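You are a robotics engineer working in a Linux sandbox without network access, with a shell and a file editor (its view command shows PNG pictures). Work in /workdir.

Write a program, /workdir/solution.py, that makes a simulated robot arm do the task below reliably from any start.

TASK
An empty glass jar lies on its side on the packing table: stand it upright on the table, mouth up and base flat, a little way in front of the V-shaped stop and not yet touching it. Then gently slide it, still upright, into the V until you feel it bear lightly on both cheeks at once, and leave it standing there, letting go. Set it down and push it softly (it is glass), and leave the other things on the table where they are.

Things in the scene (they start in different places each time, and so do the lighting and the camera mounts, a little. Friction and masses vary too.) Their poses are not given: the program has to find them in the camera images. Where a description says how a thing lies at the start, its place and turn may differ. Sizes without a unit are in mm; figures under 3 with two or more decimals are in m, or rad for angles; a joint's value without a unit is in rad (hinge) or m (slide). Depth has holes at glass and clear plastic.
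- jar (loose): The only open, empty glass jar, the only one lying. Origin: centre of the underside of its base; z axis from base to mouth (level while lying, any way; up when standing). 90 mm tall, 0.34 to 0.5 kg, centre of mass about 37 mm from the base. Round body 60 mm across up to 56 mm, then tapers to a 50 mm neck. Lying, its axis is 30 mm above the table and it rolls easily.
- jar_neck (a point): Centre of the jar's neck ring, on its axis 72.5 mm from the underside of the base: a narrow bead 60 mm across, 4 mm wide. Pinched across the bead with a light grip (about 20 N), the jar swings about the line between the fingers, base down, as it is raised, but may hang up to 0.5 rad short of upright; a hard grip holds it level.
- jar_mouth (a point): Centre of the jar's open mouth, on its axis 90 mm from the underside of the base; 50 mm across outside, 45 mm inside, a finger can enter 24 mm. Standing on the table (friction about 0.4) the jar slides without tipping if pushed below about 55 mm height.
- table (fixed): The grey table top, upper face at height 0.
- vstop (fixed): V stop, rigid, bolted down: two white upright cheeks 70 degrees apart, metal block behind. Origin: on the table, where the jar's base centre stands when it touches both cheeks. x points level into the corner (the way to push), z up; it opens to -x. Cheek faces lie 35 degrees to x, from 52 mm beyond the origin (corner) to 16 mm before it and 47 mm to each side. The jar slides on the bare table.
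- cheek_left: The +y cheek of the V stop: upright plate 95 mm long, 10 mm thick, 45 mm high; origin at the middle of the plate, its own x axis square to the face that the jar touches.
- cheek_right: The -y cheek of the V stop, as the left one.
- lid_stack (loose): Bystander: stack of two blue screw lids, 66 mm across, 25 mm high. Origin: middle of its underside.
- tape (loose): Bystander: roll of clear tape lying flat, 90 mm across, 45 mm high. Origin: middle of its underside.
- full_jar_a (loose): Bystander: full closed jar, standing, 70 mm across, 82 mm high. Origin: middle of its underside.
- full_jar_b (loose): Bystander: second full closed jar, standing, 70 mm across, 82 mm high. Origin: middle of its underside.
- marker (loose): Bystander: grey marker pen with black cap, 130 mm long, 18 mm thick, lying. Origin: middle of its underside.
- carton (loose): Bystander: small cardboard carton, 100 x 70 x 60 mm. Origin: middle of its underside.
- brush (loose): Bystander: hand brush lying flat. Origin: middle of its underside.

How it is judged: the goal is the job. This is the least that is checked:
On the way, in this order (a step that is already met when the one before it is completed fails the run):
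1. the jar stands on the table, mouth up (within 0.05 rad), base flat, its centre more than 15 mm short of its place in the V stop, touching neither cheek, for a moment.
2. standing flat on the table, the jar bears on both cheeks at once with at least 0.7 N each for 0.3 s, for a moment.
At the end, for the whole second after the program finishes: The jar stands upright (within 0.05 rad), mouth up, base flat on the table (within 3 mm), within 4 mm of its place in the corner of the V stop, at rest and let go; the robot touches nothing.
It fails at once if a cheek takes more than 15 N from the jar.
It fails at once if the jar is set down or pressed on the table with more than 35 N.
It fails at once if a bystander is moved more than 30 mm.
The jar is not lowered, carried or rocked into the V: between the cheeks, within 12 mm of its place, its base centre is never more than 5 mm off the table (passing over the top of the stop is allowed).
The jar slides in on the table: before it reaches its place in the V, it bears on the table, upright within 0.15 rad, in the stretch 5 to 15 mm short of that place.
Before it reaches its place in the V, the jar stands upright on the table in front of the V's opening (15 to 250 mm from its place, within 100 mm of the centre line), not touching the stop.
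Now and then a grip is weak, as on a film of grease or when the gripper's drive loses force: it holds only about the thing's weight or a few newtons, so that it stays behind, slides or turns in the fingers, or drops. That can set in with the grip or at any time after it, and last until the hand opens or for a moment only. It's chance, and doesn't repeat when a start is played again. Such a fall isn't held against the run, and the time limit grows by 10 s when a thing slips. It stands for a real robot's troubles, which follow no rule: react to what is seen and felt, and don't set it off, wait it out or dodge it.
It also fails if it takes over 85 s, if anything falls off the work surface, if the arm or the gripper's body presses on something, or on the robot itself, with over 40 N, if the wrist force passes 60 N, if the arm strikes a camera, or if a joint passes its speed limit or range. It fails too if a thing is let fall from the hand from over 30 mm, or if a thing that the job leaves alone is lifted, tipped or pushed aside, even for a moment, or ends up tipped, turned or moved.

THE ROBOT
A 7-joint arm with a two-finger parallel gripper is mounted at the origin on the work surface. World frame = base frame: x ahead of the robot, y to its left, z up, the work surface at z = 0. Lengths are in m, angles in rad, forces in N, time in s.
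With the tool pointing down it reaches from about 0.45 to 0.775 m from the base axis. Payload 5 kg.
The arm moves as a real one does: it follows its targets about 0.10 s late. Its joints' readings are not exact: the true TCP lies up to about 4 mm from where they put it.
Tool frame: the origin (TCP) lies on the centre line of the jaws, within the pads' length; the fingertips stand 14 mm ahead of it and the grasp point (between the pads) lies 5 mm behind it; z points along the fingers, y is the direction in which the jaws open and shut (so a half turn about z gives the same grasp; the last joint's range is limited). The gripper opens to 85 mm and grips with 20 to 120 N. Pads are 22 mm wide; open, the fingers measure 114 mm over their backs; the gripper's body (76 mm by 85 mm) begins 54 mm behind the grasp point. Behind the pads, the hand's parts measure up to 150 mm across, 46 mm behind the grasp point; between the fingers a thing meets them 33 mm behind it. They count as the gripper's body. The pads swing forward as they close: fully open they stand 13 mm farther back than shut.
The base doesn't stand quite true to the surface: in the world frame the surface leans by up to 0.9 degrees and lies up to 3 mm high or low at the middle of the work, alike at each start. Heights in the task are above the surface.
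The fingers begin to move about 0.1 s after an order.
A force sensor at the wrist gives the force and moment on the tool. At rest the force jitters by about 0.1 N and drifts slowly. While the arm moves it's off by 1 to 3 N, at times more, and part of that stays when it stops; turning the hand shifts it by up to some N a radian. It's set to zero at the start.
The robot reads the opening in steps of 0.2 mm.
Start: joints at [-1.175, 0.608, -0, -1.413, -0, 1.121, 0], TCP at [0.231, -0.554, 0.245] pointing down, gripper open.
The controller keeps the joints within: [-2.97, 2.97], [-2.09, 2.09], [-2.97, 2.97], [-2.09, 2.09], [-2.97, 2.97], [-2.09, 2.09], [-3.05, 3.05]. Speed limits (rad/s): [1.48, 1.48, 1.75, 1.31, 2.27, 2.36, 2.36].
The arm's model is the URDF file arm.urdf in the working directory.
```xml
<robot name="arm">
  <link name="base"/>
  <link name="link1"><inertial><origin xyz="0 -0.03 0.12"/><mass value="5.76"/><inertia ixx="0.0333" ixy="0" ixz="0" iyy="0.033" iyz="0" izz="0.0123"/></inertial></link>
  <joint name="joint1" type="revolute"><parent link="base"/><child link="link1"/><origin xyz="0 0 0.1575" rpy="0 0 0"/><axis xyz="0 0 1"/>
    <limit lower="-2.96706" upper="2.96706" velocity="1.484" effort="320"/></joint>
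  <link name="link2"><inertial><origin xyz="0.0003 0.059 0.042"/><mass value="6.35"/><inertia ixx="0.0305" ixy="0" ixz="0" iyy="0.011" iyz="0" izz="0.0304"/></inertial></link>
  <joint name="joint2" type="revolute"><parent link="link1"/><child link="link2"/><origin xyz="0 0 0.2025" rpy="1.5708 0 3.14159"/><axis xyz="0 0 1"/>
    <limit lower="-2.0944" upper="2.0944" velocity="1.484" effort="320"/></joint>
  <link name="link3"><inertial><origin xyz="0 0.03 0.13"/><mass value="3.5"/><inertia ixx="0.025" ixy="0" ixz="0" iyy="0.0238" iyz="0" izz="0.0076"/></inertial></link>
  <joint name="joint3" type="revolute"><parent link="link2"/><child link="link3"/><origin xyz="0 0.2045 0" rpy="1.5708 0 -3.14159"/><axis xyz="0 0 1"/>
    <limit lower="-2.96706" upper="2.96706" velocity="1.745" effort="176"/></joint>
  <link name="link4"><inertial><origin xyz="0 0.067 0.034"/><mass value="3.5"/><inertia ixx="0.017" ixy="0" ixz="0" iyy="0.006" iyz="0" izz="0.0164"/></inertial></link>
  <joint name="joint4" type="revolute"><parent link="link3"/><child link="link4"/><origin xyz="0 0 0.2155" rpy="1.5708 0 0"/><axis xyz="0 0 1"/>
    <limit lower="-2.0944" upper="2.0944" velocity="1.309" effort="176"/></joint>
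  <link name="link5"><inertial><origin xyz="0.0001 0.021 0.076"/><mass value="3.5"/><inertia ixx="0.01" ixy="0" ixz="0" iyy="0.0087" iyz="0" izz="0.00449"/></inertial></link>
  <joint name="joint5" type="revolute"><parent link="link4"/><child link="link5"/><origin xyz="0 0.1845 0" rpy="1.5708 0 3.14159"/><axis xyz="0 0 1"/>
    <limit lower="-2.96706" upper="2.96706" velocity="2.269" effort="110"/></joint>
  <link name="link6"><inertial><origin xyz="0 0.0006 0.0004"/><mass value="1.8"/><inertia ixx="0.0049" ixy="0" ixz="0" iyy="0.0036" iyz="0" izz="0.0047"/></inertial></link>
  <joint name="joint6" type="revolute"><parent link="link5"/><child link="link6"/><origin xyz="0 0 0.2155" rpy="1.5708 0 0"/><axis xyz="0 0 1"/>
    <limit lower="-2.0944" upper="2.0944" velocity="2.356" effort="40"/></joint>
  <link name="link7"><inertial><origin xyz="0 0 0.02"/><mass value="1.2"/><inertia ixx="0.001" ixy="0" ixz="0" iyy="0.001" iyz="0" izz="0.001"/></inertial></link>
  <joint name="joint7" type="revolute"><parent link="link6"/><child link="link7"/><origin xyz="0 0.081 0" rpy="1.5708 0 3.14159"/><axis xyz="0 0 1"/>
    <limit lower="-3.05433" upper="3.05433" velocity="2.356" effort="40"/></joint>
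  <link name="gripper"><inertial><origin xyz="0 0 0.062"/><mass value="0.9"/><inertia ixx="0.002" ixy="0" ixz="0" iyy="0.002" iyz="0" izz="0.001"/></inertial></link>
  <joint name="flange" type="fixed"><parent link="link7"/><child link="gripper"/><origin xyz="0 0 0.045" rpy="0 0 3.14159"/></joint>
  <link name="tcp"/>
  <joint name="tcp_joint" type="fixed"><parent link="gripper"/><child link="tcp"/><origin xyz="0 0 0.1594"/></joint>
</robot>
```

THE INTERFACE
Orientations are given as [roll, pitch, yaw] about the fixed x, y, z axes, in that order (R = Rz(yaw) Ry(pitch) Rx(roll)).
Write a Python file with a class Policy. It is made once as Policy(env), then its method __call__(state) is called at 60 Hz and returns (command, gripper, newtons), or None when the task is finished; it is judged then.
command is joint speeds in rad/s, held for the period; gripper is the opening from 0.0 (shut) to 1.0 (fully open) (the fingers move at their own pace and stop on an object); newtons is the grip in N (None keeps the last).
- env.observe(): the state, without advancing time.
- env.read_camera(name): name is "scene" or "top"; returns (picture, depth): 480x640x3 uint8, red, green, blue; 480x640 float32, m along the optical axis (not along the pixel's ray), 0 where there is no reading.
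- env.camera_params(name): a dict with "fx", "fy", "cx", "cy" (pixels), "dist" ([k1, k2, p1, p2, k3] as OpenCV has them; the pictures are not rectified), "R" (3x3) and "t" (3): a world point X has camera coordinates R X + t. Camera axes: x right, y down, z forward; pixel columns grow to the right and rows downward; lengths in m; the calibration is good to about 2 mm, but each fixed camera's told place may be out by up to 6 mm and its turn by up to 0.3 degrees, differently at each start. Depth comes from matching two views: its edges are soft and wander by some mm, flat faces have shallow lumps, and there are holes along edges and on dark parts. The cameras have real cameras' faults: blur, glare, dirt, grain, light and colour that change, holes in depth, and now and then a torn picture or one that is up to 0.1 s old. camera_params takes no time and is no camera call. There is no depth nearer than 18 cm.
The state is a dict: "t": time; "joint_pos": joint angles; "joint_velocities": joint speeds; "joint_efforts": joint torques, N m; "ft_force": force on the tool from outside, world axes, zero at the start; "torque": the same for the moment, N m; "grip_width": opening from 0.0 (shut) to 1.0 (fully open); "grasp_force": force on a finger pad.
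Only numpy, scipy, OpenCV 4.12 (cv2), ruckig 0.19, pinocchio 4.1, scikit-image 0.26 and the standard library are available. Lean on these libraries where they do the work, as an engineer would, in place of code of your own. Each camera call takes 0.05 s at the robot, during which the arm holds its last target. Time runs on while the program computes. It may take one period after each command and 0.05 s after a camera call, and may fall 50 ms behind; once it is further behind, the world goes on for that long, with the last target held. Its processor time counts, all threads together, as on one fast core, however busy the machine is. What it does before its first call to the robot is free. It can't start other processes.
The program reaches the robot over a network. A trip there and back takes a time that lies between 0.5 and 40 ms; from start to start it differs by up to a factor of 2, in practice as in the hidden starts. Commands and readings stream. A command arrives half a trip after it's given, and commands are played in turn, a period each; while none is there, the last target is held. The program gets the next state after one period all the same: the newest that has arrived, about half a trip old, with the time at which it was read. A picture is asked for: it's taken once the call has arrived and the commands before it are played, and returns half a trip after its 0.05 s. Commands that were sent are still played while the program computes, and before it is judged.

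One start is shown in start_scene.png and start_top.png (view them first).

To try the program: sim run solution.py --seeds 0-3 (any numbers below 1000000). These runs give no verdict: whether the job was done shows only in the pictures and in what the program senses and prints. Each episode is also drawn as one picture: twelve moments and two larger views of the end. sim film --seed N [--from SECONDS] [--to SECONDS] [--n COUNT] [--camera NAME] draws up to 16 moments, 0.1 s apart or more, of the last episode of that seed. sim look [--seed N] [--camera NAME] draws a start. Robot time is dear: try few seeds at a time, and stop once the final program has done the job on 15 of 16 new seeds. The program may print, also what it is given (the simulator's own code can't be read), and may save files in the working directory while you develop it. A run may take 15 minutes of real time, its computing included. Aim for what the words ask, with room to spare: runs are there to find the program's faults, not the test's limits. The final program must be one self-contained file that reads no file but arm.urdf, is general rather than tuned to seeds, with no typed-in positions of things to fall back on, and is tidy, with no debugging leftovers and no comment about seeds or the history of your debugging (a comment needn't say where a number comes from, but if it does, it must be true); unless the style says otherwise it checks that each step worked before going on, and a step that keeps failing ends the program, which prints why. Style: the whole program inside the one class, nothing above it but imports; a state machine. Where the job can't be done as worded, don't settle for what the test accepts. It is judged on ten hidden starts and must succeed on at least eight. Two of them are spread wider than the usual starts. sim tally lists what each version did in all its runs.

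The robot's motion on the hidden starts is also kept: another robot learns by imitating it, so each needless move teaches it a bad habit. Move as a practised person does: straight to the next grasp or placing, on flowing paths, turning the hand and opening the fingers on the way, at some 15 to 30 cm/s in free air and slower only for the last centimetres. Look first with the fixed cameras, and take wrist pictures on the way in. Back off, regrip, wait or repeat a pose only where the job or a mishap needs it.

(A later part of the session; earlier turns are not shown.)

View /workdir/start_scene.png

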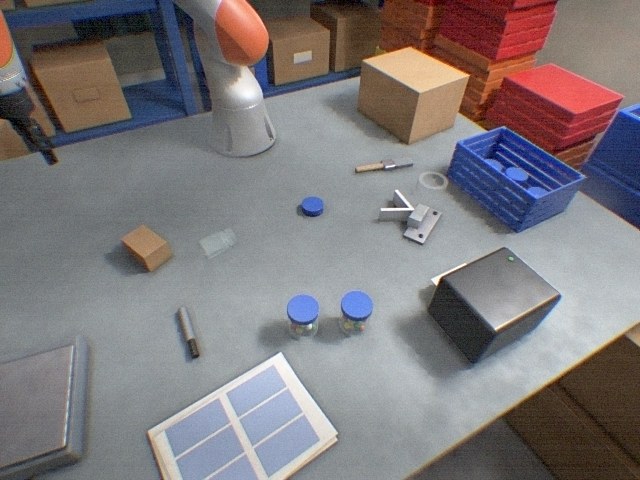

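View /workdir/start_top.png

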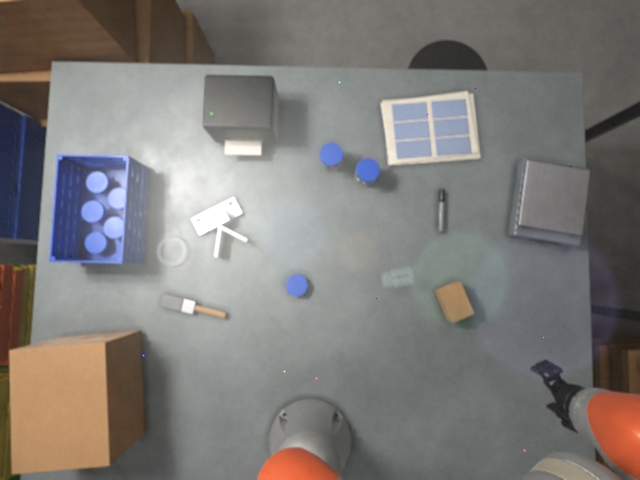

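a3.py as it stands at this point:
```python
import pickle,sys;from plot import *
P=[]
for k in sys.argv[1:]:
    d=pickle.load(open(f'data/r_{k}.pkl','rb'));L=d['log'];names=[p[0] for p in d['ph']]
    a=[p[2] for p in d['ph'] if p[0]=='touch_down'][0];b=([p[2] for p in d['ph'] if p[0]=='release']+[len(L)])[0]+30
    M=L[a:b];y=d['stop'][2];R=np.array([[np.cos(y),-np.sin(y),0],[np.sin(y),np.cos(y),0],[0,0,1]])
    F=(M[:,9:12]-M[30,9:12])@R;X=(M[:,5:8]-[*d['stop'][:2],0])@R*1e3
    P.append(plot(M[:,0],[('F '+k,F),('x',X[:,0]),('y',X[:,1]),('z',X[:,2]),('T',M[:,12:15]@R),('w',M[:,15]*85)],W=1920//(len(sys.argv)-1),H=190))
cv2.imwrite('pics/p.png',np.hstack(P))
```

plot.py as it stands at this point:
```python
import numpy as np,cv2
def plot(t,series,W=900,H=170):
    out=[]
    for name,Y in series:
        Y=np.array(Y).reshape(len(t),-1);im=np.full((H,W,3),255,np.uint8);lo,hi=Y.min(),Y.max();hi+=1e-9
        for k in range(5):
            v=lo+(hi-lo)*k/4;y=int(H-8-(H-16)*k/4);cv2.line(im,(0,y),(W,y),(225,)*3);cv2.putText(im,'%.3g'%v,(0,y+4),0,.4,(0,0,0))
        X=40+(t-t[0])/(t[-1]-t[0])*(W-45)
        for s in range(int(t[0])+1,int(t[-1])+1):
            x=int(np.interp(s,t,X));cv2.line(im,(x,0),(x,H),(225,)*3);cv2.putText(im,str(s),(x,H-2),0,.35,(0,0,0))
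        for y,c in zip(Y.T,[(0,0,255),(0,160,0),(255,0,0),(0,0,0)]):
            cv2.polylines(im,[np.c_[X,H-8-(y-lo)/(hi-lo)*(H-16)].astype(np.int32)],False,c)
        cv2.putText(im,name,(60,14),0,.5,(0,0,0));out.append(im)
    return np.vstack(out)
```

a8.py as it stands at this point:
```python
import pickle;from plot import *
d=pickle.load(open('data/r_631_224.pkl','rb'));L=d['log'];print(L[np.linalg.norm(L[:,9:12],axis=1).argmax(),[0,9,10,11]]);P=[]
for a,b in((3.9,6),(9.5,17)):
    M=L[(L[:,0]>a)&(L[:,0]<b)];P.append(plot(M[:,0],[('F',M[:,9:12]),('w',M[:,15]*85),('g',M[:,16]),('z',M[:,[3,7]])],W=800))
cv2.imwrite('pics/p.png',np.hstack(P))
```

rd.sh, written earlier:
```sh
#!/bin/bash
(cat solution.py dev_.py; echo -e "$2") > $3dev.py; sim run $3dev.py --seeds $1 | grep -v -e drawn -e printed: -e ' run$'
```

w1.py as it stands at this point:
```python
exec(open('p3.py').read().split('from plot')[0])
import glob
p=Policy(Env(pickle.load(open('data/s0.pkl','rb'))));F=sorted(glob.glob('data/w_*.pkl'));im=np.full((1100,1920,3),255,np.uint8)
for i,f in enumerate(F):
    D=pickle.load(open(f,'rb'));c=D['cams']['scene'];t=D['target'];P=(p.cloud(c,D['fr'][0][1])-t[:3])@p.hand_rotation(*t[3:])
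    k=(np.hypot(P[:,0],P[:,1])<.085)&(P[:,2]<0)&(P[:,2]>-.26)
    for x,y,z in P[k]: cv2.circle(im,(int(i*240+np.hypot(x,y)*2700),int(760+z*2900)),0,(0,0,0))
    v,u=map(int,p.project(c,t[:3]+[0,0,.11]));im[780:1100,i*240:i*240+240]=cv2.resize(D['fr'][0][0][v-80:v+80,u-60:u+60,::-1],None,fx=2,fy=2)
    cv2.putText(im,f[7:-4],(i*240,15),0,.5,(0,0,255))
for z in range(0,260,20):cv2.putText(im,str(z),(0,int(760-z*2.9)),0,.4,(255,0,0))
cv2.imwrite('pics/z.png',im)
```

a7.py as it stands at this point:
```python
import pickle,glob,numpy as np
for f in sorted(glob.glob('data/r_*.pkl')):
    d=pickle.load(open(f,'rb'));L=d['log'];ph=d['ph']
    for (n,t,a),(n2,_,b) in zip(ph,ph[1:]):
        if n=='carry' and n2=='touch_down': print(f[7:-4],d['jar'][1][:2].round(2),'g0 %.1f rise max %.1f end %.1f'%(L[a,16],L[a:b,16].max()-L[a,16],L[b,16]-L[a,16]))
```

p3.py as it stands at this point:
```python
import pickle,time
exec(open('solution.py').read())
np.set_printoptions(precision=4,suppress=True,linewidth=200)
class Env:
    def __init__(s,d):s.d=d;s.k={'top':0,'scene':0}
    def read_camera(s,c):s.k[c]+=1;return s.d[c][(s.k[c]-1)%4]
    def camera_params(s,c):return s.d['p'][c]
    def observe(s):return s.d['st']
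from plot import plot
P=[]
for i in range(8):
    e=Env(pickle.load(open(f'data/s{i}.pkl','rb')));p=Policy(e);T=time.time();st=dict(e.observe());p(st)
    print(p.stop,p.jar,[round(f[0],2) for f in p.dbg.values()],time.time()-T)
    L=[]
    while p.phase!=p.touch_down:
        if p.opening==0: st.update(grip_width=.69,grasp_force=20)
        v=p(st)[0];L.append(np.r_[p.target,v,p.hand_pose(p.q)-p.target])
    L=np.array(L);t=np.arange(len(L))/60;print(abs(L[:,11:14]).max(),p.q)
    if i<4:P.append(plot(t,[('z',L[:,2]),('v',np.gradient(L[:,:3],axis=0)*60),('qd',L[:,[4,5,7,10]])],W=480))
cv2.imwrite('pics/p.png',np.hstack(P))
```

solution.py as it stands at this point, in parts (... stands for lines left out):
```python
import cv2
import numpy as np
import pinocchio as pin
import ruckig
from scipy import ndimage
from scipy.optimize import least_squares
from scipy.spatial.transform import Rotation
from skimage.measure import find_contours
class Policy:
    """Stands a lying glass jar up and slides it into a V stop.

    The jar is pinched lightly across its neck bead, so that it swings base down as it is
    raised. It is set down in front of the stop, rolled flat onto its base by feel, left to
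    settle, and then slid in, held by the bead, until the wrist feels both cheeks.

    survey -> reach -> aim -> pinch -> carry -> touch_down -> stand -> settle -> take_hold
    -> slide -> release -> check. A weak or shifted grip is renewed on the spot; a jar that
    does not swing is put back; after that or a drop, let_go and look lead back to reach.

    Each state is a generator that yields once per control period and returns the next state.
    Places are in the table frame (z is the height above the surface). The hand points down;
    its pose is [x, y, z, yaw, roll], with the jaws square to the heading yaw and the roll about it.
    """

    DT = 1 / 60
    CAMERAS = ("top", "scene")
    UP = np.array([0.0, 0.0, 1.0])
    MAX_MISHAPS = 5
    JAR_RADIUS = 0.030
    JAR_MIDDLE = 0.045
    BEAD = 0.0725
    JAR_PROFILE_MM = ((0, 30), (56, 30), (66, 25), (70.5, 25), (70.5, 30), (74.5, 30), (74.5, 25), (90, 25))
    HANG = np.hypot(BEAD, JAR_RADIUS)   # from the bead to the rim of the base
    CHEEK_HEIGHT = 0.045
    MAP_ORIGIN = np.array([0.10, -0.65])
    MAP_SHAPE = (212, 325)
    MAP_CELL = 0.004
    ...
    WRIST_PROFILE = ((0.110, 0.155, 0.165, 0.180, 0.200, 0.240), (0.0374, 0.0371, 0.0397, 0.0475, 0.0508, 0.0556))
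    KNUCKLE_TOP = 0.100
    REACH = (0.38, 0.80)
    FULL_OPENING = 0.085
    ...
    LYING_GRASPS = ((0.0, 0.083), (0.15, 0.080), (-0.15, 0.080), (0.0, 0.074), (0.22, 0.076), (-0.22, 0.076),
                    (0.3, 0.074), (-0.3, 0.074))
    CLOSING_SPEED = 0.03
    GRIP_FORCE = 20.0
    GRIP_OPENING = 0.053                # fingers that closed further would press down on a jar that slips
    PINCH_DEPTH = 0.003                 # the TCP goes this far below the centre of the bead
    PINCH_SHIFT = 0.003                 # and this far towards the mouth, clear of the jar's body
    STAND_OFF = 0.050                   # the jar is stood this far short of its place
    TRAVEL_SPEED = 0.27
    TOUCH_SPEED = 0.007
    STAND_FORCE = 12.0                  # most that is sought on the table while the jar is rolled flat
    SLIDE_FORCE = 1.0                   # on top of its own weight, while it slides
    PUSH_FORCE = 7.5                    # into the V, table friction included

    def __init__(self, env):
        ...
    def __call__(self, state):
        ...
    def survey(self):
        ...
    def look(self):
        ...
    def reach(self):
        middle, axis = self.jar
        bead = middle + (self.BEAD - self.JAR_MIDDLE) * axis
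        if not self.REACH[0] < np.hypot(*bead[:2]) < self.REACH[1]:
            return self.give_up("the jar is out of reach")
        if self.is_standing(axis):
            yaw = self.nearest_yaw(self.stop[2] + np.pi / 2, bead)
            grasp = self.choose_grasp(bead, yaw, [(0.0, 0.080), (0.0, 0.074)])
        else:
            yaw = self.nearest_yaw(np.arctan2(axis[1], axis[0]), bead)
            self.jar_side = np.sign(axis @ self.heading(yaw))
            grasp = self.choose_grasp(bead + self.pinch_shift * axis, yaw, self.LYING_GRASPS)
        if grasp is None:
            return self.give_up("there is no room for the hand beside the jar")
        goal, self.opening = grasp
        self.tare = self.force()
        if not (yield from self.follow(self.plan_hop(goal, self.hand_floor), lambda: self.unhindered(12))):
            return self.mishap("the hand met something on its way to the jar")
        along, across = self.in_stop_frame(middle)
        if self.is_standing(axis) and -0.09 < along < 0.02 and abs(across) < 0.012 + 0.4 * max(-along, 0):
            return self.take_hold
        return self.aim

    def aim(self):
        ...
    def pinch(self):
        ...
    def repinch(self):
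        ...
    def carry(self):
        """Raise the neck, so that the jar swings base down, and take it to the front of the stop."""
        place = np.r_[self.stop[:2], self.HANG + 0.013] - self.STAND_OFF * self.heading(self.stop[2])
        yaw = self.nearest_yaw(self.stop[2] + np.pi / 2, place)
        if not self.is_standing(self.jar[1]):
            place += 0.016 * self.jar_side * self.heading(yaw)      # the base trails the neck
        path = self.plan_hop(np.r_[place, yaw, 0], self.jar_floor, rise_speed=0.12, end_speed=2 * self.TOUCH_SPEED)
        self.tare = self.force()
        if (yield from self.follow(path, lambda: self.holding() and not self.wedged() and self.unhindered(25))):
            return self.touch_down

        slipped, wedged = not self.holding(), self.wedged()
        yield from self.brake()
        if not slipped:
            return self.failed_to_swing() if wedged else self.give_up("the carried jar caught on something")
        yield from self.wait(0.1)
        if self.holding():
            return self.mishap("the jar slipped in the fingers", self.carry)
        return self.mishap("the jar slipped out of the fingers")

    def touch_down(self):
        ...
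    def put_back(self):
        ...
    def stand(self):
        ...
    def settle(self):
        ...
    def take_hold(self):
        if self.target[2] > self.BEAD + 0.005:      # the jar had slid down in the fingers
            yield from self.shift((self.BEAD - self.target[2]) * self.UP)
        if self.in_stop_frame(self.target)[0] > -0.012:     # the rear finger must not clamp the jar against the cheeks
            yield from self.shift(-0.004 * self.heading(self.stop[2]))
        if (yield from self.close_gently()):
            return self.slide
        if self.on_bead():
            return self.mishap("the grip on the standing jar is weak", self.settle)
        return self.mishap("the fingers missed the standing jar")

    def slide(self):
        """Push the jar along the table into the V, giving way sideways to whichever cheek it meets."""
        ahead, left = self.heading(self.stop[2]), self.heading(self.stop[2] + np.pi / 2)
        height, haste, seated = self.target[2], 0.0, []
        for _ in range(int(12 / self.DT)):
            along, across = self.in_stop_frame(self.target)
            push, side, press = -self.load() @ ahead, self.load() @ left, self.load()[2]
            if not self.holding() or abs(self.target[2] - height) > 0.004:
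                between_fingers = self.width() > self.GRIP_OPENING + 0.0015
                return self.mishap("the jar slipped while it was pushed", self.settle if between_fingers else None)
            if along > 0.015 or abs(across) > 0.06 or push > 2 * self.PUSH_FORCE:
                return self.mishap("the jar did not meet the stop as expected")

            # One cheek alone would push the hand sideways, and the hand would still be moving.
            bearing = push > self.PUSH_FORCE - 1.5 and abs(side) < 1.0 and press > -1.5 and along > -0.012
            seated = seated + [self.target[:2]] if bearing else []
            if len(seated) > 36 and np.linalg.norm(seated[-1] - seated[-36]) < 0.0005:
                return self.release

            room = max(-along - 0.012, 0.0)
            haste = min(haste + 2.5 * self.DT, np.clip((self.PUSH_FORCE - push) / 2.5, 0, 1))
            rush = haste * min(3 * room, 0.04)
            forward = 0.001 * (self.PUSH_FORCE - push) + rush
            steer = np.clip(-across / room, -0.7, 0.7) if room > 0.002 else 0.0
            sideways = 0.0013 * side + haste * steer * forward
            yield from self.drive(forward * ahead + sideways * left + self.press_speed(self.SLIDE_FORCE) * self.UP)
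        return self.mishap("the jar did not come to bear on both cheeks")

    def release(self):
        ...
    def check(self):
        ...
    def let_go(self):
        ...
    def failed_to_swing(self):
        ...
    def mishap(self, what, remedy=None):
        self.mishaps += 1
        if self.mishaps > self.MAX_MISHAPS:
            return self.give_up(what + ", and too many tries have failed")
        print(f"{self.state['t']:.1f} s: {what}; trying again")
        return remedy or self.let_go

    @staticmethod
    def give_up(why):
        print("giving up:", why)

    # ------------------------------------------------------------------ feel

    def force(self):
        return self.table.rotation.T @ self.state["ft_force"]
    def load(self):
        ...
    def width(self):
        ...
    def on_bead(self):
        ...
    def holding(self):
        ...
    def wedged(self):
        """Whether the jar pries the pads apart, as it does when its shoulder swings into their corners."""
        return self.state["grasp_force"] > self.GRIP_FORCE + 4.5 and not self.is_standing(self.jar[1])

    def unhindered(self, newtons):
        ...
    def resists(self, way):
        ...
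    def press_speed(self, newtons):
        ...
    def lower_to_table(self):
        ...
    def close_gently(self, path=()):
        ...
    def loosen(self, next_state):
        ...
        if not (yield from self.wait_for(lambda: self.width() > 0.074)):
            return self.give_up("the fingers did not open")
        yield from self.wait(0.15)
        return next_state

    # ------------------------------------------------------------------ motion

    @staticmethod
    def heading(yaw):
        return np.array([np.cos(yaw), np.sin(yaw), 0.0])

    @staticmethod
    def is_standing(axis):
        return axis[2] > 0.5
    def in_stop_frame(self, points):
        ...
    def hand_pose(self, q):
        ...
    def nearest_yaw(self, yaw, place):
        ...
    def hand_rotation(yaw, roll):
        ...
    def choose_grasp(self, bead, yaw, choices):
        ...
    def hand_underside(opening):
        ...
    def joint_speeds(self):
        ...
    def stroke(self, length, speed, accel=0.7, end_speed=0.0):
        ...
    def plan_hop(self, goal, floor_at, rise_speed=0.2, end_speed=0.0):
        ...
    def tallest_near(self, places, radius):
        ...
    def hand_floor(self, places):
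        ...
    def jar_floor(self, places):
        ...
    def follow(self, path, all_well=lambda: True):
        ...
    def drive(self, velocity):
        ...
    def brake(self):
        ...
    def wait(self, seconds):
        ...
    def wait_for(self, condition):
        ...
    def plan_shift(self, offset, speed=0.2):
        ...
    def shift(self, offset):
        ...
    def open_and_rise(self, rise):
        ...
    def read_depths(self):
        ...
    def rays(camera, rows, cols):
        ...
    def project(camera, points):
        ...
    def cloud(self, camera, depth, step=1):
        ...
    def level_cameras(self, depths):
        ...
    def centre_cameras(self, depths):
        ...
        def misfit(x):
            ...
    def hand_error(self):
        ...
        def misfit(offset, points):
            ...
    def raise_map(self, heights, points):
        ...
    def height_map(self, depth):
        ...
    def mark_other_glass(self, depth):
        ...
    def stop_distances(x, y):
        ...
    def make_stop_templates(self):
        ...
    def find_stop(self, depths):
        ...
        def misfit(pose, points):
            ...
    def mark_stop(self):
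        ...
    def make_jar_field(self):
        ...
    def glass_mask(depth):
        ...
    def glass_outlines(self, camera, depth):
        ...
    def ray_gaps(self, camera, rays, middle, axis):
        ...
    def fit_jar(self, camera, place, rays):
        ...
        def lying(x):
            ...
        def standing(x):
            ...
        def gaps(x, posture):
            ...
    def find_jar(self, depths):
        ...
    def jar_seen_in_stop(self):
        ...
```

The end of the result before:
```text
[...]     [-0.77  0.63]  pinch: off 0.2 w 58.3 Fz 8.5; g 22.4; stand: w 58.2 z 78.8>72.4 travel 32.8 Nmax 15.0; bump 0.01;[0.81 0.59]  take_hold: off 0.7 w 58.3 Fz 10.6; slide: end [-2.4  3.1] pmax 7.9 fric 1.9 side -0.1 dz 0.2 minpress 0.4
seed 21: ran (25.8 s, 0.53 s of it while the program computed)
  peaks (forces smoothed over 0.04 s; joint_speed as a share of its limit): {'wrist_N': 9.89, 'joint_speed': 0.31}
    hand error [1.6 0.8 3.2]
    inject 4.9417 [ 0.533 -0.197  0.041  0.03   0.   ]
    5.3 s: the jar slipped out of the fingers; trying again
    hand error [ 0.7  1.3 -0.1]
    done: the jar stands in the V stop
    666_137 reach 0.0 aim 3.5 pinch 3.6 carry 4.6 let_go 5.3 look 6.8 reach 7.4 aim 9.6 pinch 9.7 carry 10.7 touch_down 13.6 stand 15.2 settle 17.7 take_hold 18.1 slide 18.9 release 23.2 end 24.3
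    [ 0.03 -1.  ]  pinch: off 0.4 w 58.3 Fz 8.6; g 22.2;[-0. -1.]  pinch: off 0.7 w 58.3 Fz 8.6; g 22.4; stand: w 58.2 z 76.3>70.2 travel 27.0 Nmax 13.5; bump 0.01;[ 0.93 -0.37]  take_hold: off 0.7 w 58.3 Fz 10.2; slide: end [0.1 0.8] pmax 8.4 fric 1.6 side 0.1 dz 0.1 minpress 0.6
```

```bash
cd /workdir; sim run solution.py --seeds 200-207 | grep -v printed:
```

```text
seed 200: ran (20.41 s, 0.34 s of it while the program computed)
  peaks (forces smoothed over 0.04 s; joint_speed as a share of its limit): {'wrist_N': 11.12, 'joint_speed': 0.35}
    done: the jar stands in the V stop
seed 201: ran (20.97 s, 0.29 s of it while the program computed)
  peaks (forces smoothed over 0.04 s; joint_speed as a share of its limit): {'wrist_N': 13.31, 'joint_speed': 0.44}
    done: the jar stands in the V stop
seed 202: ran (17.34 s, 0.24 s of it while the program computed)
  peaks (forces smoothed over 0.04 s; joint_speed as a share of its limit): {'wrist_N': 12.6, 'joint_speed': 0.4}
    done: the jar stands in the V stop
seed 203: ran (19.7 s, 0.27 s of it while the program computed)
  peaks (forces smoothed over 0.04 s; joint_speed as a share of its limit): {'wrist_N': 9.57, 'joint_speed': 0.38}
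    done: the jar stands in the V stop
seed 204: ran (21.61 s, 0.22 s of it while the program computed)
  peaks (forces smoothed over 0.04 s; joint_speed as a share of its limit): {'wrist_N': 20.16, 'joint_speed': 0.35}
    15.0 s: the jar slipped while it was pushed; trying again
    done: the jar stands in the V stop
seed 205: ran (18.67 s, 0.36 s of it while the program computed)
  peaks (forces smoothed over 0.04 s; joint_speed as a share of its limit): {'wrist_N': 12.15, 'joint_speed': 0.3}
    done: the jar stands in the V stop
seed 206: ran (19.13 s, 0.31 s of it while the program computed)
  peaks (forces smoothed over 0.04 s; joint_speed as a share of its limit): {'wrist_N': 12.19, 'joint_speed': 0.31}
    done: the jar stands in the V stop
seed 207: ran (19.24 s, 0.26 s of it while the program computed)
  peaks (forces smoothed over 0.04 s; joint_speed as a share of its limit): {'wrist_N': 10.84, 'joint_speed': 0.32}
    done: the jar stands in the V stop
seed 200 drawn, picture: /workdir/pics/film_85_200.png
seed 201 drawn, picture: /workdir/pics/film_85_201.png
seed 202 drawn, picture: /workdir/pics/film_85_202.png
seed 203 drawn, picture: /workdir/pics/film_85_203.png
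seed 204 drawn, picture: /workdir/pics/film_85_204.png
seed 205 drawn, picture: /workdir/pics/film_85_205.png
seed 206 drawn, picture: /workdir/pics/film_85_206.png
seed 207 drawn, picture: /workdir/pics/film_85_207.png
8 run
```

```bash
cd /workdir; sim film --seed 204 --from 12 --to 19.5 --n 16; ./rd.sh 204 "" | tee out.txt; python3 a3.py $(grep -oP '^\s+\K\d+_-?\d+' out.txt)
```

View /workdir/pics/film_85_204.png

```text
picture: /workdir/pics/part_4_204.png
seed 204: ran (22.02 s, 0.26 s of it while the program computed)
  peaks (forces smoothed over 0.04 s; joint_speed as a share of its limit): {'wrist_N': 13.58, 'joint_speed': 0.35}
    hand error [ 4.2  0.2 -2.9]
    15.2 s: the jar slipped while it was pushed; trying again
    done: the jar stands in the V stop
    561_22 reach 0.0 aim 3.3 pinch 3.4 carry 4.5 touch_down 7.0 stand 8.3 settle 10.6 take_hold 11.0 slide 11.8 settle 15.2 take_hold 15.6 slide 16.7 release 19.4 end 20.5
    [-0.98  0.2 ]  pinch: off 0.1 w 58.3 Fz 9.1; g 22.6; stand: w 58.2 z 78.2>72.5 travel 24.1 Nmax 18.0; bump 0.01;[-1.   -0.01]  take_hold: off 0.1 w 58.5 Fz 13.9; slide: end [-8.3 -1.6] pmax 6.7 fric 4.7 side -0.1 dz 3.6 minpress -0.3
     bump 0.04;[1.   0.01]  take_hold: off 9.3 w 58.3 Fz 13.1; slide: end [-4.4  1.1] pmax 8.3 fric 4.3 side -0.2 dz 0.1 minpress -1.5
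```

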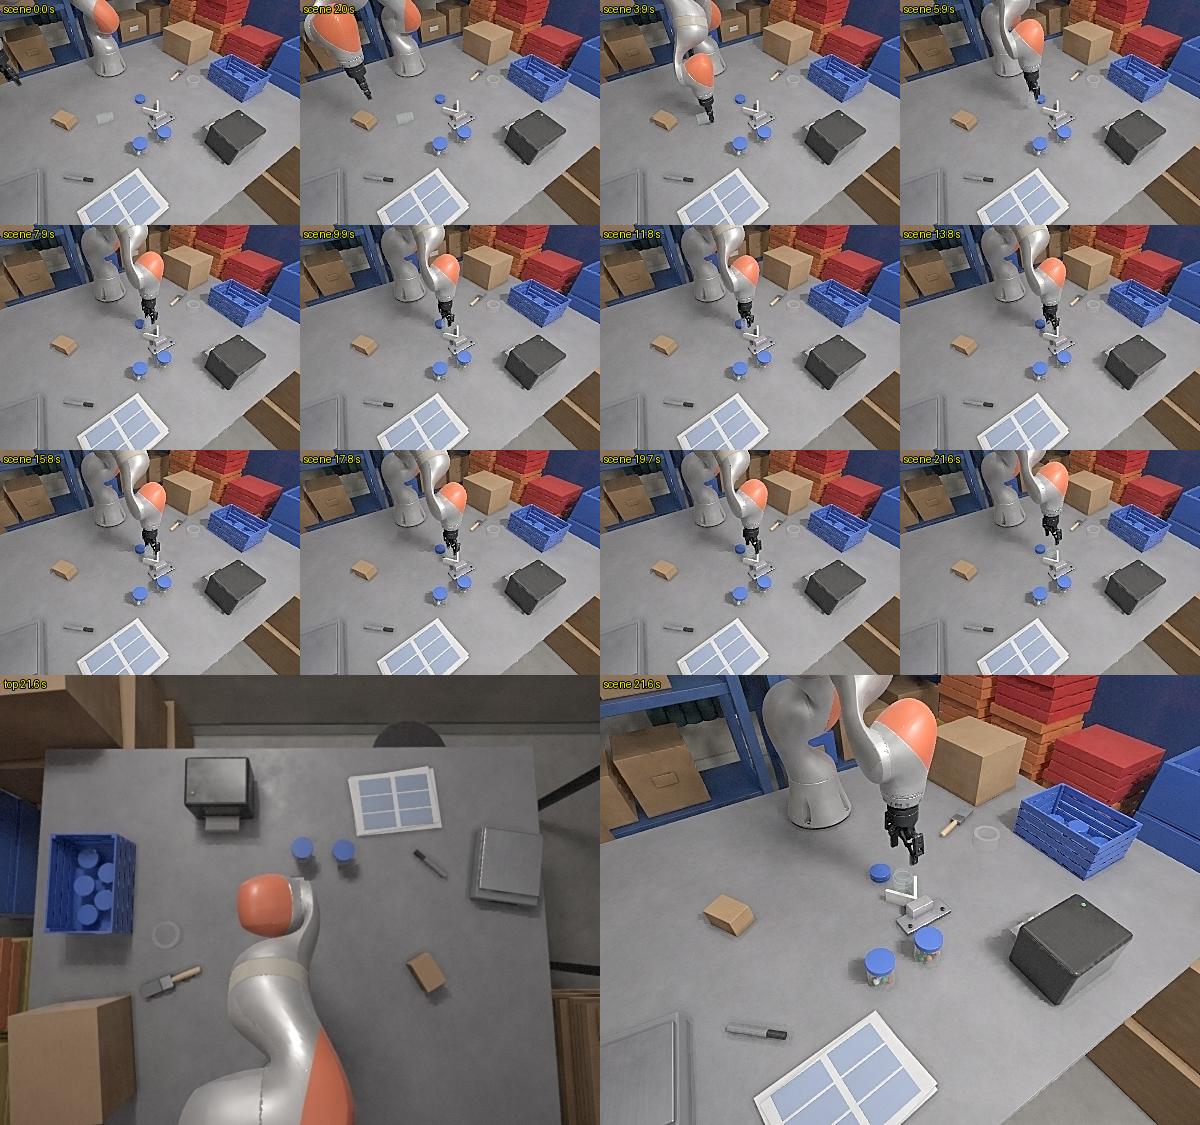

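View /workdir/pics/p.png

```bash
cd /workdir; cat > a9.py <<'E'
exec(open('p3.py').read().split('from plot')[0])
p=Policy(Env(pickle.load(open('data/s0.pkl','rb'))));D=pickle.load(open('data/r_561_22.pkl','rb'));p.cameras=D['cams'];p.stop=D['stop']
H=p.height_map(D['pics'][0][1]['top']);c=np.argwhere((H>.015)&(H<.035));q=p.in_stop_frame(p.MAP_ORIGIN+c*p.MAP_CELL);q=q[(q[:,0]<-.04)&(np.hypot(*q.T)<.22)];print(q.mean(0),q.max(0))
E
python3 a9.py
```

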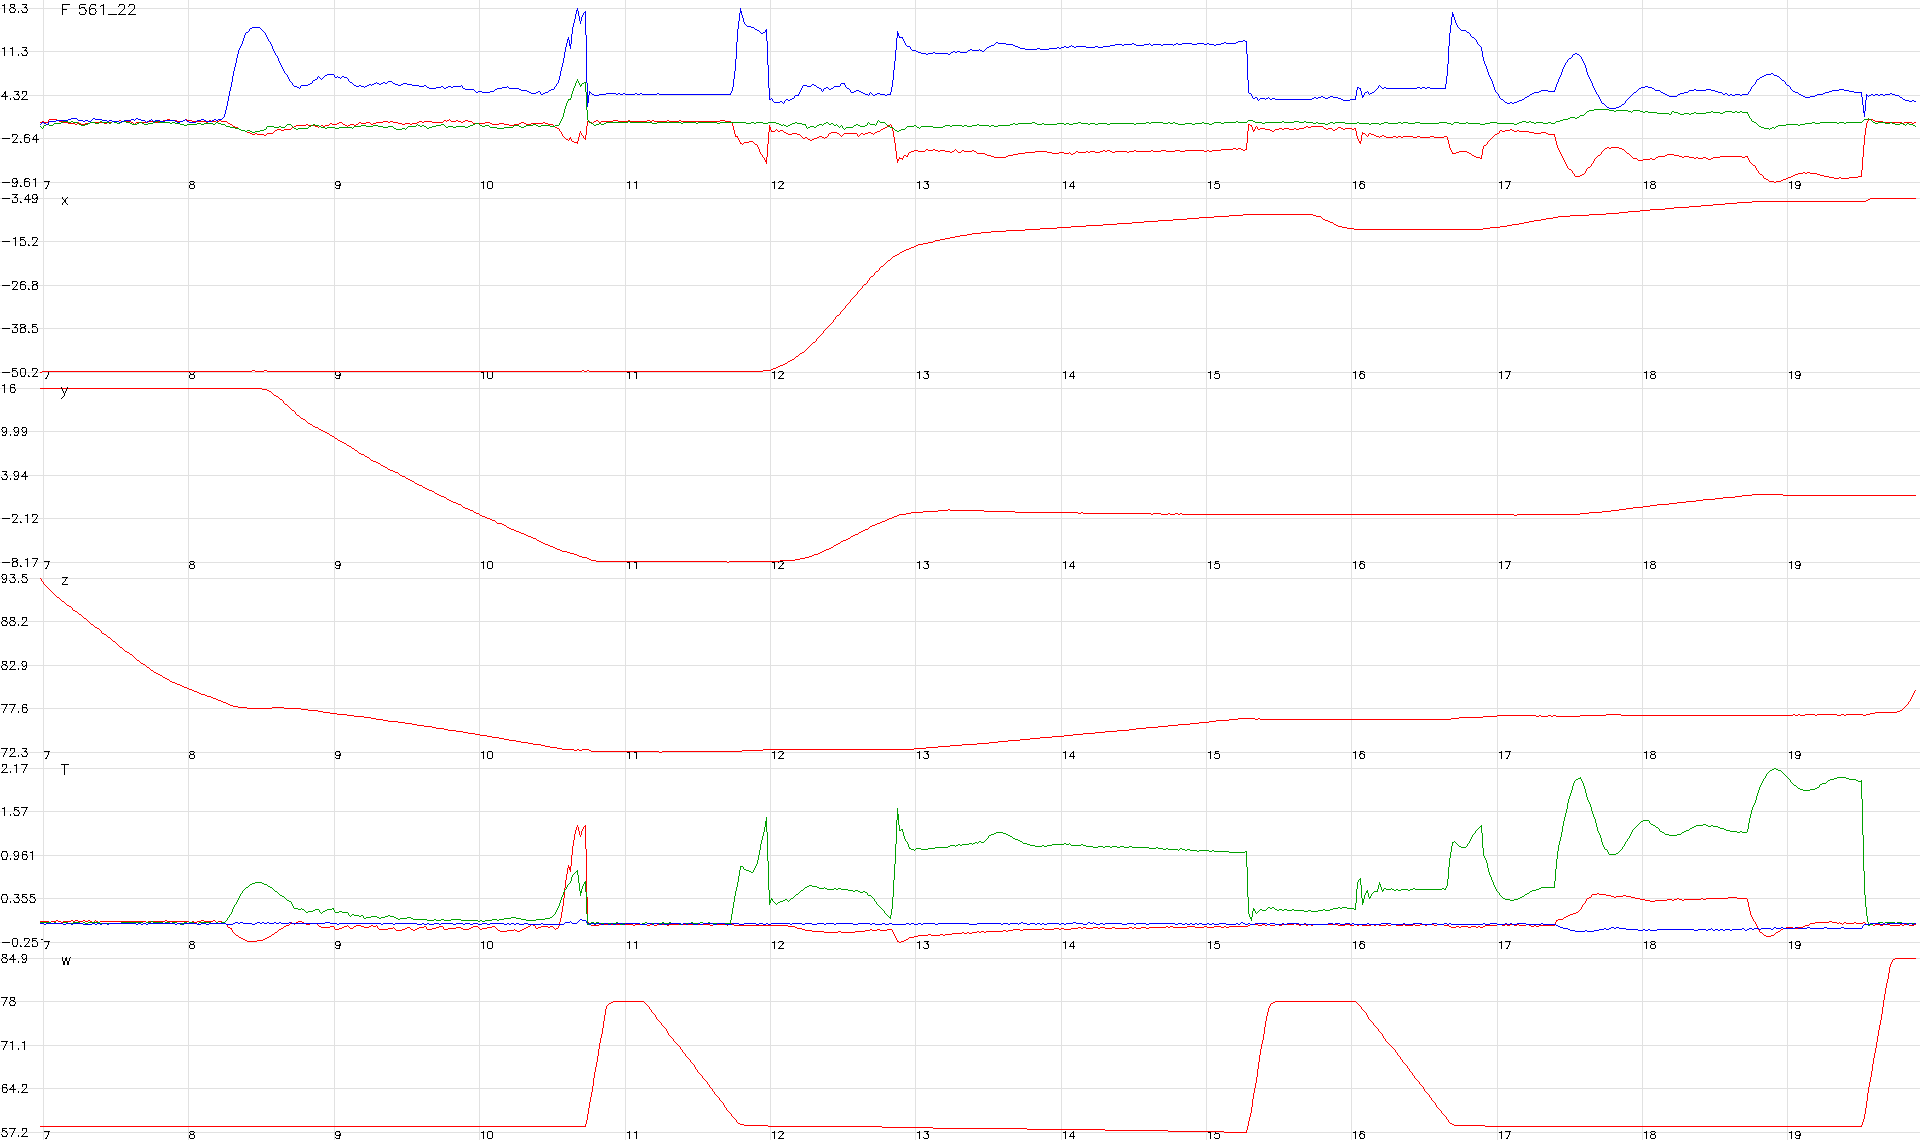

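```text
[-0.1137 -0.0113] [-0.0819  0.017 ]
```

```bash
cd /workdir; cat > a8.py <<'E'
import pickle,numpy as np
np.set_printoptions(precision=2,suppress=True,linewidth=200)
d=pickle.load(open('data/r_561_22.pkl','rb'));L=d['log']
for a,b,s in((11.7,12.1,1),(12.1,12.8,6),(12.8,13.0,1),(13,15.2,20)):
    M=L[(L[:,0]>a)&(L[:,0]<b)][::s];print(np.c_[M[:,0],M[:,9:15],M[:,15]*85,M[:,16]])
E
python3 a8.py; cp data/r_561_22.pkl data/keep_204.pkl; ./rd.sh 204 "" a > o1 & ./rd.sh 204 "" b > o2; wait; cat o1 o2
```

```text
[[11.71  0.15 -0.07  0.06 -0.02  0.   -0.   60.7   0.  ]
 [11.72  0.05 -0.04  0.12  0.    0.01 -0.01 60.23  0.  ]
 [11.74 -0.26  0.03  0.62 -0.01  0.17  0.   59.76  0.4 ]
 [11.76 -2.31 -0.03  4.31 -0.02  0.42  0.01 59.29  4.21]
 [11.78 -2.34 -0.01  9.89 -0.02  0.53  0.   58.82 10.55]
 [11.79 -3.47 -0.11 13.89 -0.04  0.8  -0.   58.5  17.52]
 [11.81 -3.61 -0.11 12.5  -0.03  0.8  -0.   58.5  18.74]
 [11.82 -3.31 -0.1  11.46 -0.03  0.76  0.01 58.34 18.96]
 [11.84 -3.17 -0.17 10.9  -0.03  0.74  0.01 58.34 19.04]
 [11.86 -3.09 -0.18 10.88 -0.03  0.73 -0.   58.34 19.07]
 [11.88 -3.16 -0.13 10.69 -0.03  0.72  0.01 58.34 19.08]
 [11.89 -3.37 -0.17 10.62 -0.04  0.76  0.01 58.34 19.12]
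 [11.91 -3.73 -0.11 10.28 -0.03  0.86 -0.01 58.34 19.17]
 [11.93 -4.48 -0.16 10.08 -0.04  1.    0.   58.34 19.21]
 [11.94 -5.12 -0.18  9.87 -0.04  1.15  0.   58.34 19.24]
 [11.96 -5.86 -0.2   9.93 -0.04  1.3  -0.   58.34 19.26]
 [11.97 -6.56 -0.22 10.51 -0.05  1.48  0.   58.34 19.29]
 [11.99 -0.57 -0.09 -0.78 -0.02  0.26 -0.01 58.19 21.69]
 [12.01 -1.52 -0.05 -0.65 -0.02  0.36  0.   58.19 21.68]
 [12.03 -1.45 -0.01 -1.22 -0.02  0.3   0.   58.19 21.75]
 [12.04 -1.24 -0.2  -1.25 -0.03  0.27  0.   58.19 21.75]
 [12.06 -1.49 -0.25 -1.17 -0.02  0.3   0.   58.19 21.76]
 [12.07 -1.38 -0.59 -1.04 -0.03  0.31  0.   58.19 21.76]
 [12.09 -1.5  -0.35 -1.34 -0.03  0.32  0.01 58.19 21.75]]
[[12.11 -1.73 -0.63 -0.77 -0.02  0.34  0.   58.19 21.76]
 [12.21 -2.13 -0.26  0.49 -0.07  0.46  0.   58.19 21.83]
 [12.31 -2.66 -0.95  1.46 -0.11  0.52 -0.   58.19 21.88]
 [12.41 -1.84 -0.39  0.88 -0.12  0.48  0.   58.19 21.84]
 [12.51 -1.8  -1.17  1.88 -0.13  0.48  0.01 58.19 21.83]
 [12.61 -2.27 -0.54  0.66 -0.11  0.45  0.   58.19 21.71]
 [12.71 -1.96 -0.42 -0.19 -0.1   0.35  0.   58.19 21.36]]
[[12.81 -0.73 -0.5   0.12 -0.08  0.12 -0.   58.03 21.38]
 [12.82 -0.33 -0.87  0.1  -0.07  0.07  0.   58.03 21.38]
 [12.84 -0.84 -0.88  1.65 -0.1   0.26 -0.01 58.03 21.92]
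 [12.86 -3.94 -1.3   6.16 -0.19  0.96 -0.01 58.03 23.66]
 [12.88 -6.4  -1.49 10.2  -0.26  1.61 -0.   58.03 25.46]
 [12.89 -5.58 -1.41  9.13 -0.27  1.3  -0.01 58.03 25.43]
 [12.91 -6.02 -1.25  9.23 -0.27  1.32 -0.01 58.03 25.36]
 [12.93 -5.24 -1.17  8.32 -0.25  1.19 -0.   58.03 25.22]
 [12.94 -5.52 -0.68  7.79 -0.23  1.14  0.   58.03 25.03]
 [12.96 -4.89 -0.75  7.65 -0.21  1.05 -0.   58.03 24.81]
 [12.97 -4.74 -0.76  7.07 -0.2   1.03  0.   58.03 24.6 ]
 [12.99 -4.6  -0.62  7.05 -0.19  1.02 -0.01 58.03 24.44]]
[[13.01 -4.58 -0.78  6.91 -0.2   1.04 -0.   58.03 24.35]
 [13.34 -4.64 -0.64  6.76 -0.15  1.11  0.01 57.87 23.74]
 [13.68 -5.22 -0.33  7.92 -0.1   1.19  0.   57.87 23.82]
 [14.01 -4.9  -0.33  7.52 -0.08  1.11  0.01 57.71 23.83]
 [14.34 -4.63 -0.26  7.83 -0.08  1.07  0.   57.56 23.9 ]
 [14.68 -4.65 -0.12  8.09 -0.07  1.05  0.01 57.56 23.99]
 [15.01 -4.46 -0.22  8.15 -0.06  1.02  0.01 57.4  24.11]]
seed 204: ran (18.36 s, 0.12 s of it while the program computed)
  peaks (forces smoothed over 0.04 s; joint_speed as a share of its limit): {'wrist_N': 12.31, 'joint_speed': 0.35}
    hand error [ 4.4  0.4 -3.2]
    done: the jar stands in the V stop
    561_22 reach 0.0 aim 3.2 pinch 3.3 carry 4.3 touch_down 6.8 stand 8.1 settle 10.5 take_hold 10.9 slide 11.7 release 15.7 end 16.9
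    [ 0.98 -0.2 ]  pinch: off 0.1 w 58.3 Fz 8.6; g 22.6; stand: w 58.2 z 78.1>72.4 travel 23.7 Nmax 16.1; bump 0.01;[-1.   -0.01]  take_hold: off -0.1 w 58.5 Fz 13.8; slide: end [-4.5 -0.6] pmax 7.9 fric 2.3 side -0.2 dz 0.1 minpress 0.2
seed 204: ran (18.78 s, 0.2 s of it while the program computed)
  peaks (forces smoothed over 0.04 s; joint_speed as a share of its limit): {'wrist_N': 14.98, 'joint_speed': 0.35}
    hand error [ 4.1  1.  -3.5]
    done: the jar stands in the V stop
    561_22 reach 0.0 aim 3.3 pinch 3.4 carry 4.4 touch_down 6.9 stand 8.2 settle 10.6 take_hold 11.0 slide 11.8 release 16.1 end 17.3
    [-0.98  0.2 ]  pinch: off 0.4 w 58.3 Fz 8.2; g 22.6; stand: w 58.2 z 78.1>72.5 travel 24.9 Nmax 19.0; bump 0.01;[-1.   -0.01]  take_hold: off 0.6 w 58.3 Fz 12.7; slide: end [-4.4 -2.1] pmax 7.9 fric 2.3 side 0.2 dz 0.1 minpress -1.3
```

```bash
cd /workdir; python3 - <<'E'
import pickle,glob,numpy as np
o=[]
for f in sorted(glob.glob('data/r_*.pkl')):
    d=pickle.load(open(f,'rb'));L=d['log'];ph=d['ph']
    for (n,t,a),(n2,_,b) in zip(ph,ph[1:]):
        if n=='slide' and n2=='release': o.append((round(L[a:b,16].max(),1),round(np.ptp(L[a:b,3])*1e3,1)))
print([tuple(map(float,x)) for x in o])
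exec(open('ed.py').read())
rep('''        along, across = self.in_stop_frame(middle)
        if self.is_standing(axis) and -0.09 < along < 0.02 and abs(across) < 0.012 + 0.4 * max(-along, 0):
            return self.take_hold
        return self.aim
''','''        return self.take_hold if self.is_standing(axis) else self.aim
''')
rep('''            yaw = self.nearest_yaw(self.stop[2] + np.pi / 2, bead)
''','''            # A little short, so that the rear finger cannot clamp the jar against the cheeks.
            bead = bead - 0.002 * self.heading(self.stop[2])
            yaw = self.nearest_yaw(self.stop[2] + np.pi / 2, bead)
''')
sub("        place = np.r_[self.stop[:2], self.HANG","        self.tare = self.force()\n        if (yield from self.follow(path, lambda: self.holding() and not",'''        goal = self.choose_landing()
        if goal is None:
            return self.give_up("there is no room to stand the jar in front of the stop")
        path = self.plan_hop(goal, self.jar_floor, rise_speed=0.12, end_speed=2 * self.TOUCH_SPEED)
''')
rep("""        if (yield from self.follow(path, lambda: self.holding() and not self.wedged() and self.unhindered(25))):
            return self.touch_down

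        slipped, wedged = not self.holding(), self.wedged()""","""        swinging = not self.is_standing(self.jar[1])

        def all_well():
            return self.holding() and self.unhindered(25) and not (swinging and self.wedged())

        if (yield from self.follow(path, all_well)):
            return self.touch_down
        slipped, wedged = not self.holding(), swinging and self.wedged()""")
rep(" + 4.5 and not self.is_standing(self.jar[1])"," + 4.5")
rep("swings into their corners","turns into their corners")
sub("        if self.in_stop_frame(self.target)[0] > -0.012:","    def slide(self):",'''        if not (yield from self.close_gently()):
            if self.on_bead():
                return self.mishap("the grip on the standing jar is weak", self.settle)
            return self.mishap("the fingers missed the standing jar")
        self.jar = np.r_[self.target[:2], self.JAR_MIDDLE], self.UP
        along, across = self.in_stop_frame(self.target)
        before_stop = -0.09 < along < 0.02 and abs(across) < 0.012 + 0.4 * max(-along, 0)
        return self.slide if before_stop else self.carry

    def regrip(self):
        """A jar that slips while it is pushed tips forward: let it rock back, and follow its neck."""
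        self.opening = self.FULL_OPENING
        yield from self.wait(0.15)
        yield from self.shift(-0.006 * self.heading(self.stop[2]))
        return self.settle

''')
rep("if not self.holding() or abs(self.target[2] - height) > 0.004:","if not self.holding() or self.wedged() or abs(self.target[2] - height) > 0.0025:")
rep("self.settle if between_fingers","self.regrip if between_fingers")
rep("    @staticmethod\n    def hand_underside",'''    def choose_landing(self):
        """Hand pose above the spot where the carried jar is to be stood, or None if there is none.

        A jar that has just swung lands anywhere along a short line. If the front of the stop is too
        crowded for that, it is first stood up where it lay; upright, it needs far less room.
        """
        free = ndimage.distance_transform_edt(self.heights < 0.010) * self.MAP_CELL - self.JAR_RADIUS
        origin = np.r_[self.stop[:2], self.HANG + 0.013]
        yaw = self.nearest_yaw(self.stop[2] + np.pi / 2, origin)
        across = self.jar_side * self.heading(yaw)
        upright = self.is_standing(self.jar[1])
        spread, lead, least = (0.003, 0.0, 0.002) if upright else (0.015, 0.021, 0.007)
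        best = None
        for stand_off in self.STAND_OFFS:
            spot = origin - stand_off * self.heading(self.stop[2])
            line = (spot + np.linspace(-spread, spread, 5)[:, None] * across)[:, :2]
            room = ndimage.map_coordinates(free, ((line - self.MAP_ORIGIN) / self.MAP_CELL).T, order=1).min()
            if room > least:
                least, best = room, np.r_[spot + lead * across, yaw, 0]     # the neck leads, the base trails
            if room > 0.010:
                break
        if best is None and not upright:
            return np.r_[self.pinched_at[:2], origin[2], self.pinched_at[3], 0]
        return best

    @staticmethod
    def hand_underside''')
rep("    STAND_OFF = 0.050                   # the jar is stood this far short of its place\n","    STAND_OFFS = (0.052, 0.046, 0.040, 0.034, 0.029, 0.024)     # how far short of its place the jar may be stood\n")
rep("""A weak or shifted grip is renewed on the spot; a jar that
    does not swing is put back; after that or a drop, let_go and look lead back to reach.""","""A jar that stands elsewhere goes from take_hold to carry.
    A weak or shifted grip is renewed on the spot; a jar that does not swing is put back;
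    after that or a drop, let_go and look lead back to reach.""")
save()
E
awk 'length>120{print FILENAME": "FNR}' solution.py
cat > p12.py <<'E'
exec(open('p3.py').read().split('from plot')[0])
for i in [0,1,2,3,4,5,6,7,9]:
    e=Env(pickle.load(open(f'data/s{i}.pkl','rb')));p=Policy(e);p(e.observe());p.pinched_at=p.target;T=time.time();g=p.choose_landing();print(p.in_stop_frame(g),round(time.time()-T,4))
E
python3 p12.py; ./rd.sh 204 "" a > o1 & ./rd.sh 22 "Policy.DROP=lambda s,r:s.drop_at(r,'slide',1.5,.15,.72)" b > o2; wait; cat o1 o2
```

```text
[(21.7, 0.6), (21.5, 0.8), (22.2, 0.7), (21.5, 0.7), (21.7, 0.6), (21.6, 0.6), (21.6, 0.5), (21.6, 0.5), (21.7, 0.4), (21.4, 0.6), (21.7, 0.7), (21.7, 0.7), (43.0, 0.9), (21.7, 0.7), (21.5, 0.6), (21.5, 0.6), (21.5, 0.8), (42.5, 1.1), (21.5, 0.9), (21.6, 0.6), (21.6, 0.7), (21.8, 0.8)]
[-0.052 -0.021] 0.0042
[-0.052  0.021] 0.0042
[-0.052 -0.021] 0.0068
[-0.052 -0.021] 0.0043
[-0.052  0.021] 0.0068
[-0.052  0.021] 0.0059
[-0.052 -0.021] 0.0061
[-0.052  0.021] 0.0057
[-0.052 -0.021] 0.0064
seed 204: ran (23.86 s, 0.16 s of it while the program computed)
  peaks (forces smoothed over 0.04 s; joint_speed as a share of its limit): {'wrist_N': 23.22, 'joint_speed': 0.35}
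    hand error [ 4.1  0.8 -2. ]
    done: the jar stands in the V stop
    561_22 reach 0.0 aim 3.2 pinch 3.3 carry 4.4 touch_down 5.6 stand 7.0 settle 9.1 take_hold 9.5 carry 10.3 touch_down 12.5 stand 14.5 settle 14.9 take_hold 15.3 slide 16.1 release 21.2 end 22.4
    [-0.98  0.2 ]  pinch: off 0.4 w 58.3 Fz 8.5; g 22.5; stand: w 58.2 z 77.8>72.6 travel 21.8 Nmax 19.0; bump 0.01;[-0.98  0.2 ]  take_hold: off 0.4 w 58.5 Fz 12.7; g 22.6; stand: w 58.2 z 72.8>73.2 travel 3.8 Nmax 26.4; bump 0.01;[-1.   -0.01]  take_hold: off 0.4 w 58.5 Fz 13.1; slide: end [-4.4 -5.4] pmax 7.9 fric 2.1 side 0.2 dz 0.1 minpress -1.4
seed 22: ran (24.3 s, 0.25 s of it while the program computed)
  peaks (forces smoothed over 0.04 s; joint_speed as a share of its limit): {'wrist_N': 10.59, 'joint_speed': 0.3}
    hand error [-0.1  0.6  1.3]
    inject 14.825 [0.604 0.24  0.072 1.738 0.   ]
    15.0 s: the jar slipped while it was pushed; trying again
    done: the jar stands in the V stop
    615_242 reach 0.0 aim 3.2 pinch 3.3 carry 4.4 touch_down 8.1 stand 9.5 settle 12.1 take_hold 12.5 slide 13.3 regrip 15.0 settle 15.5 take_hold 15.7 slide 16.5 release 21.7 end 22.8
    [ 0.04 -1.  ]  pinch: off 1.4 w 58.3 Fz 5.8; g 22.4; stand: w 58.2 z 77.6>71.9 travel 29.9 Nmax 14.1; bump 0.01;[0.99 0.17]  take_hold: off 1.9 w 58.3 Fz 11.5; slide: end [-11.4  -0.7] pmax 6.2 fric 1.6 side -0.3 dz -0.0 minpress -1.6
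     bump 0.01;[0.99 0.17]  take_hold: off 5.1 w 58.3 Fz 10.8; slide: end [ 6.1 -0. ] pmax 8.3 fric 1.6 side -0.0 dz -0.2 minpress -0.3
```

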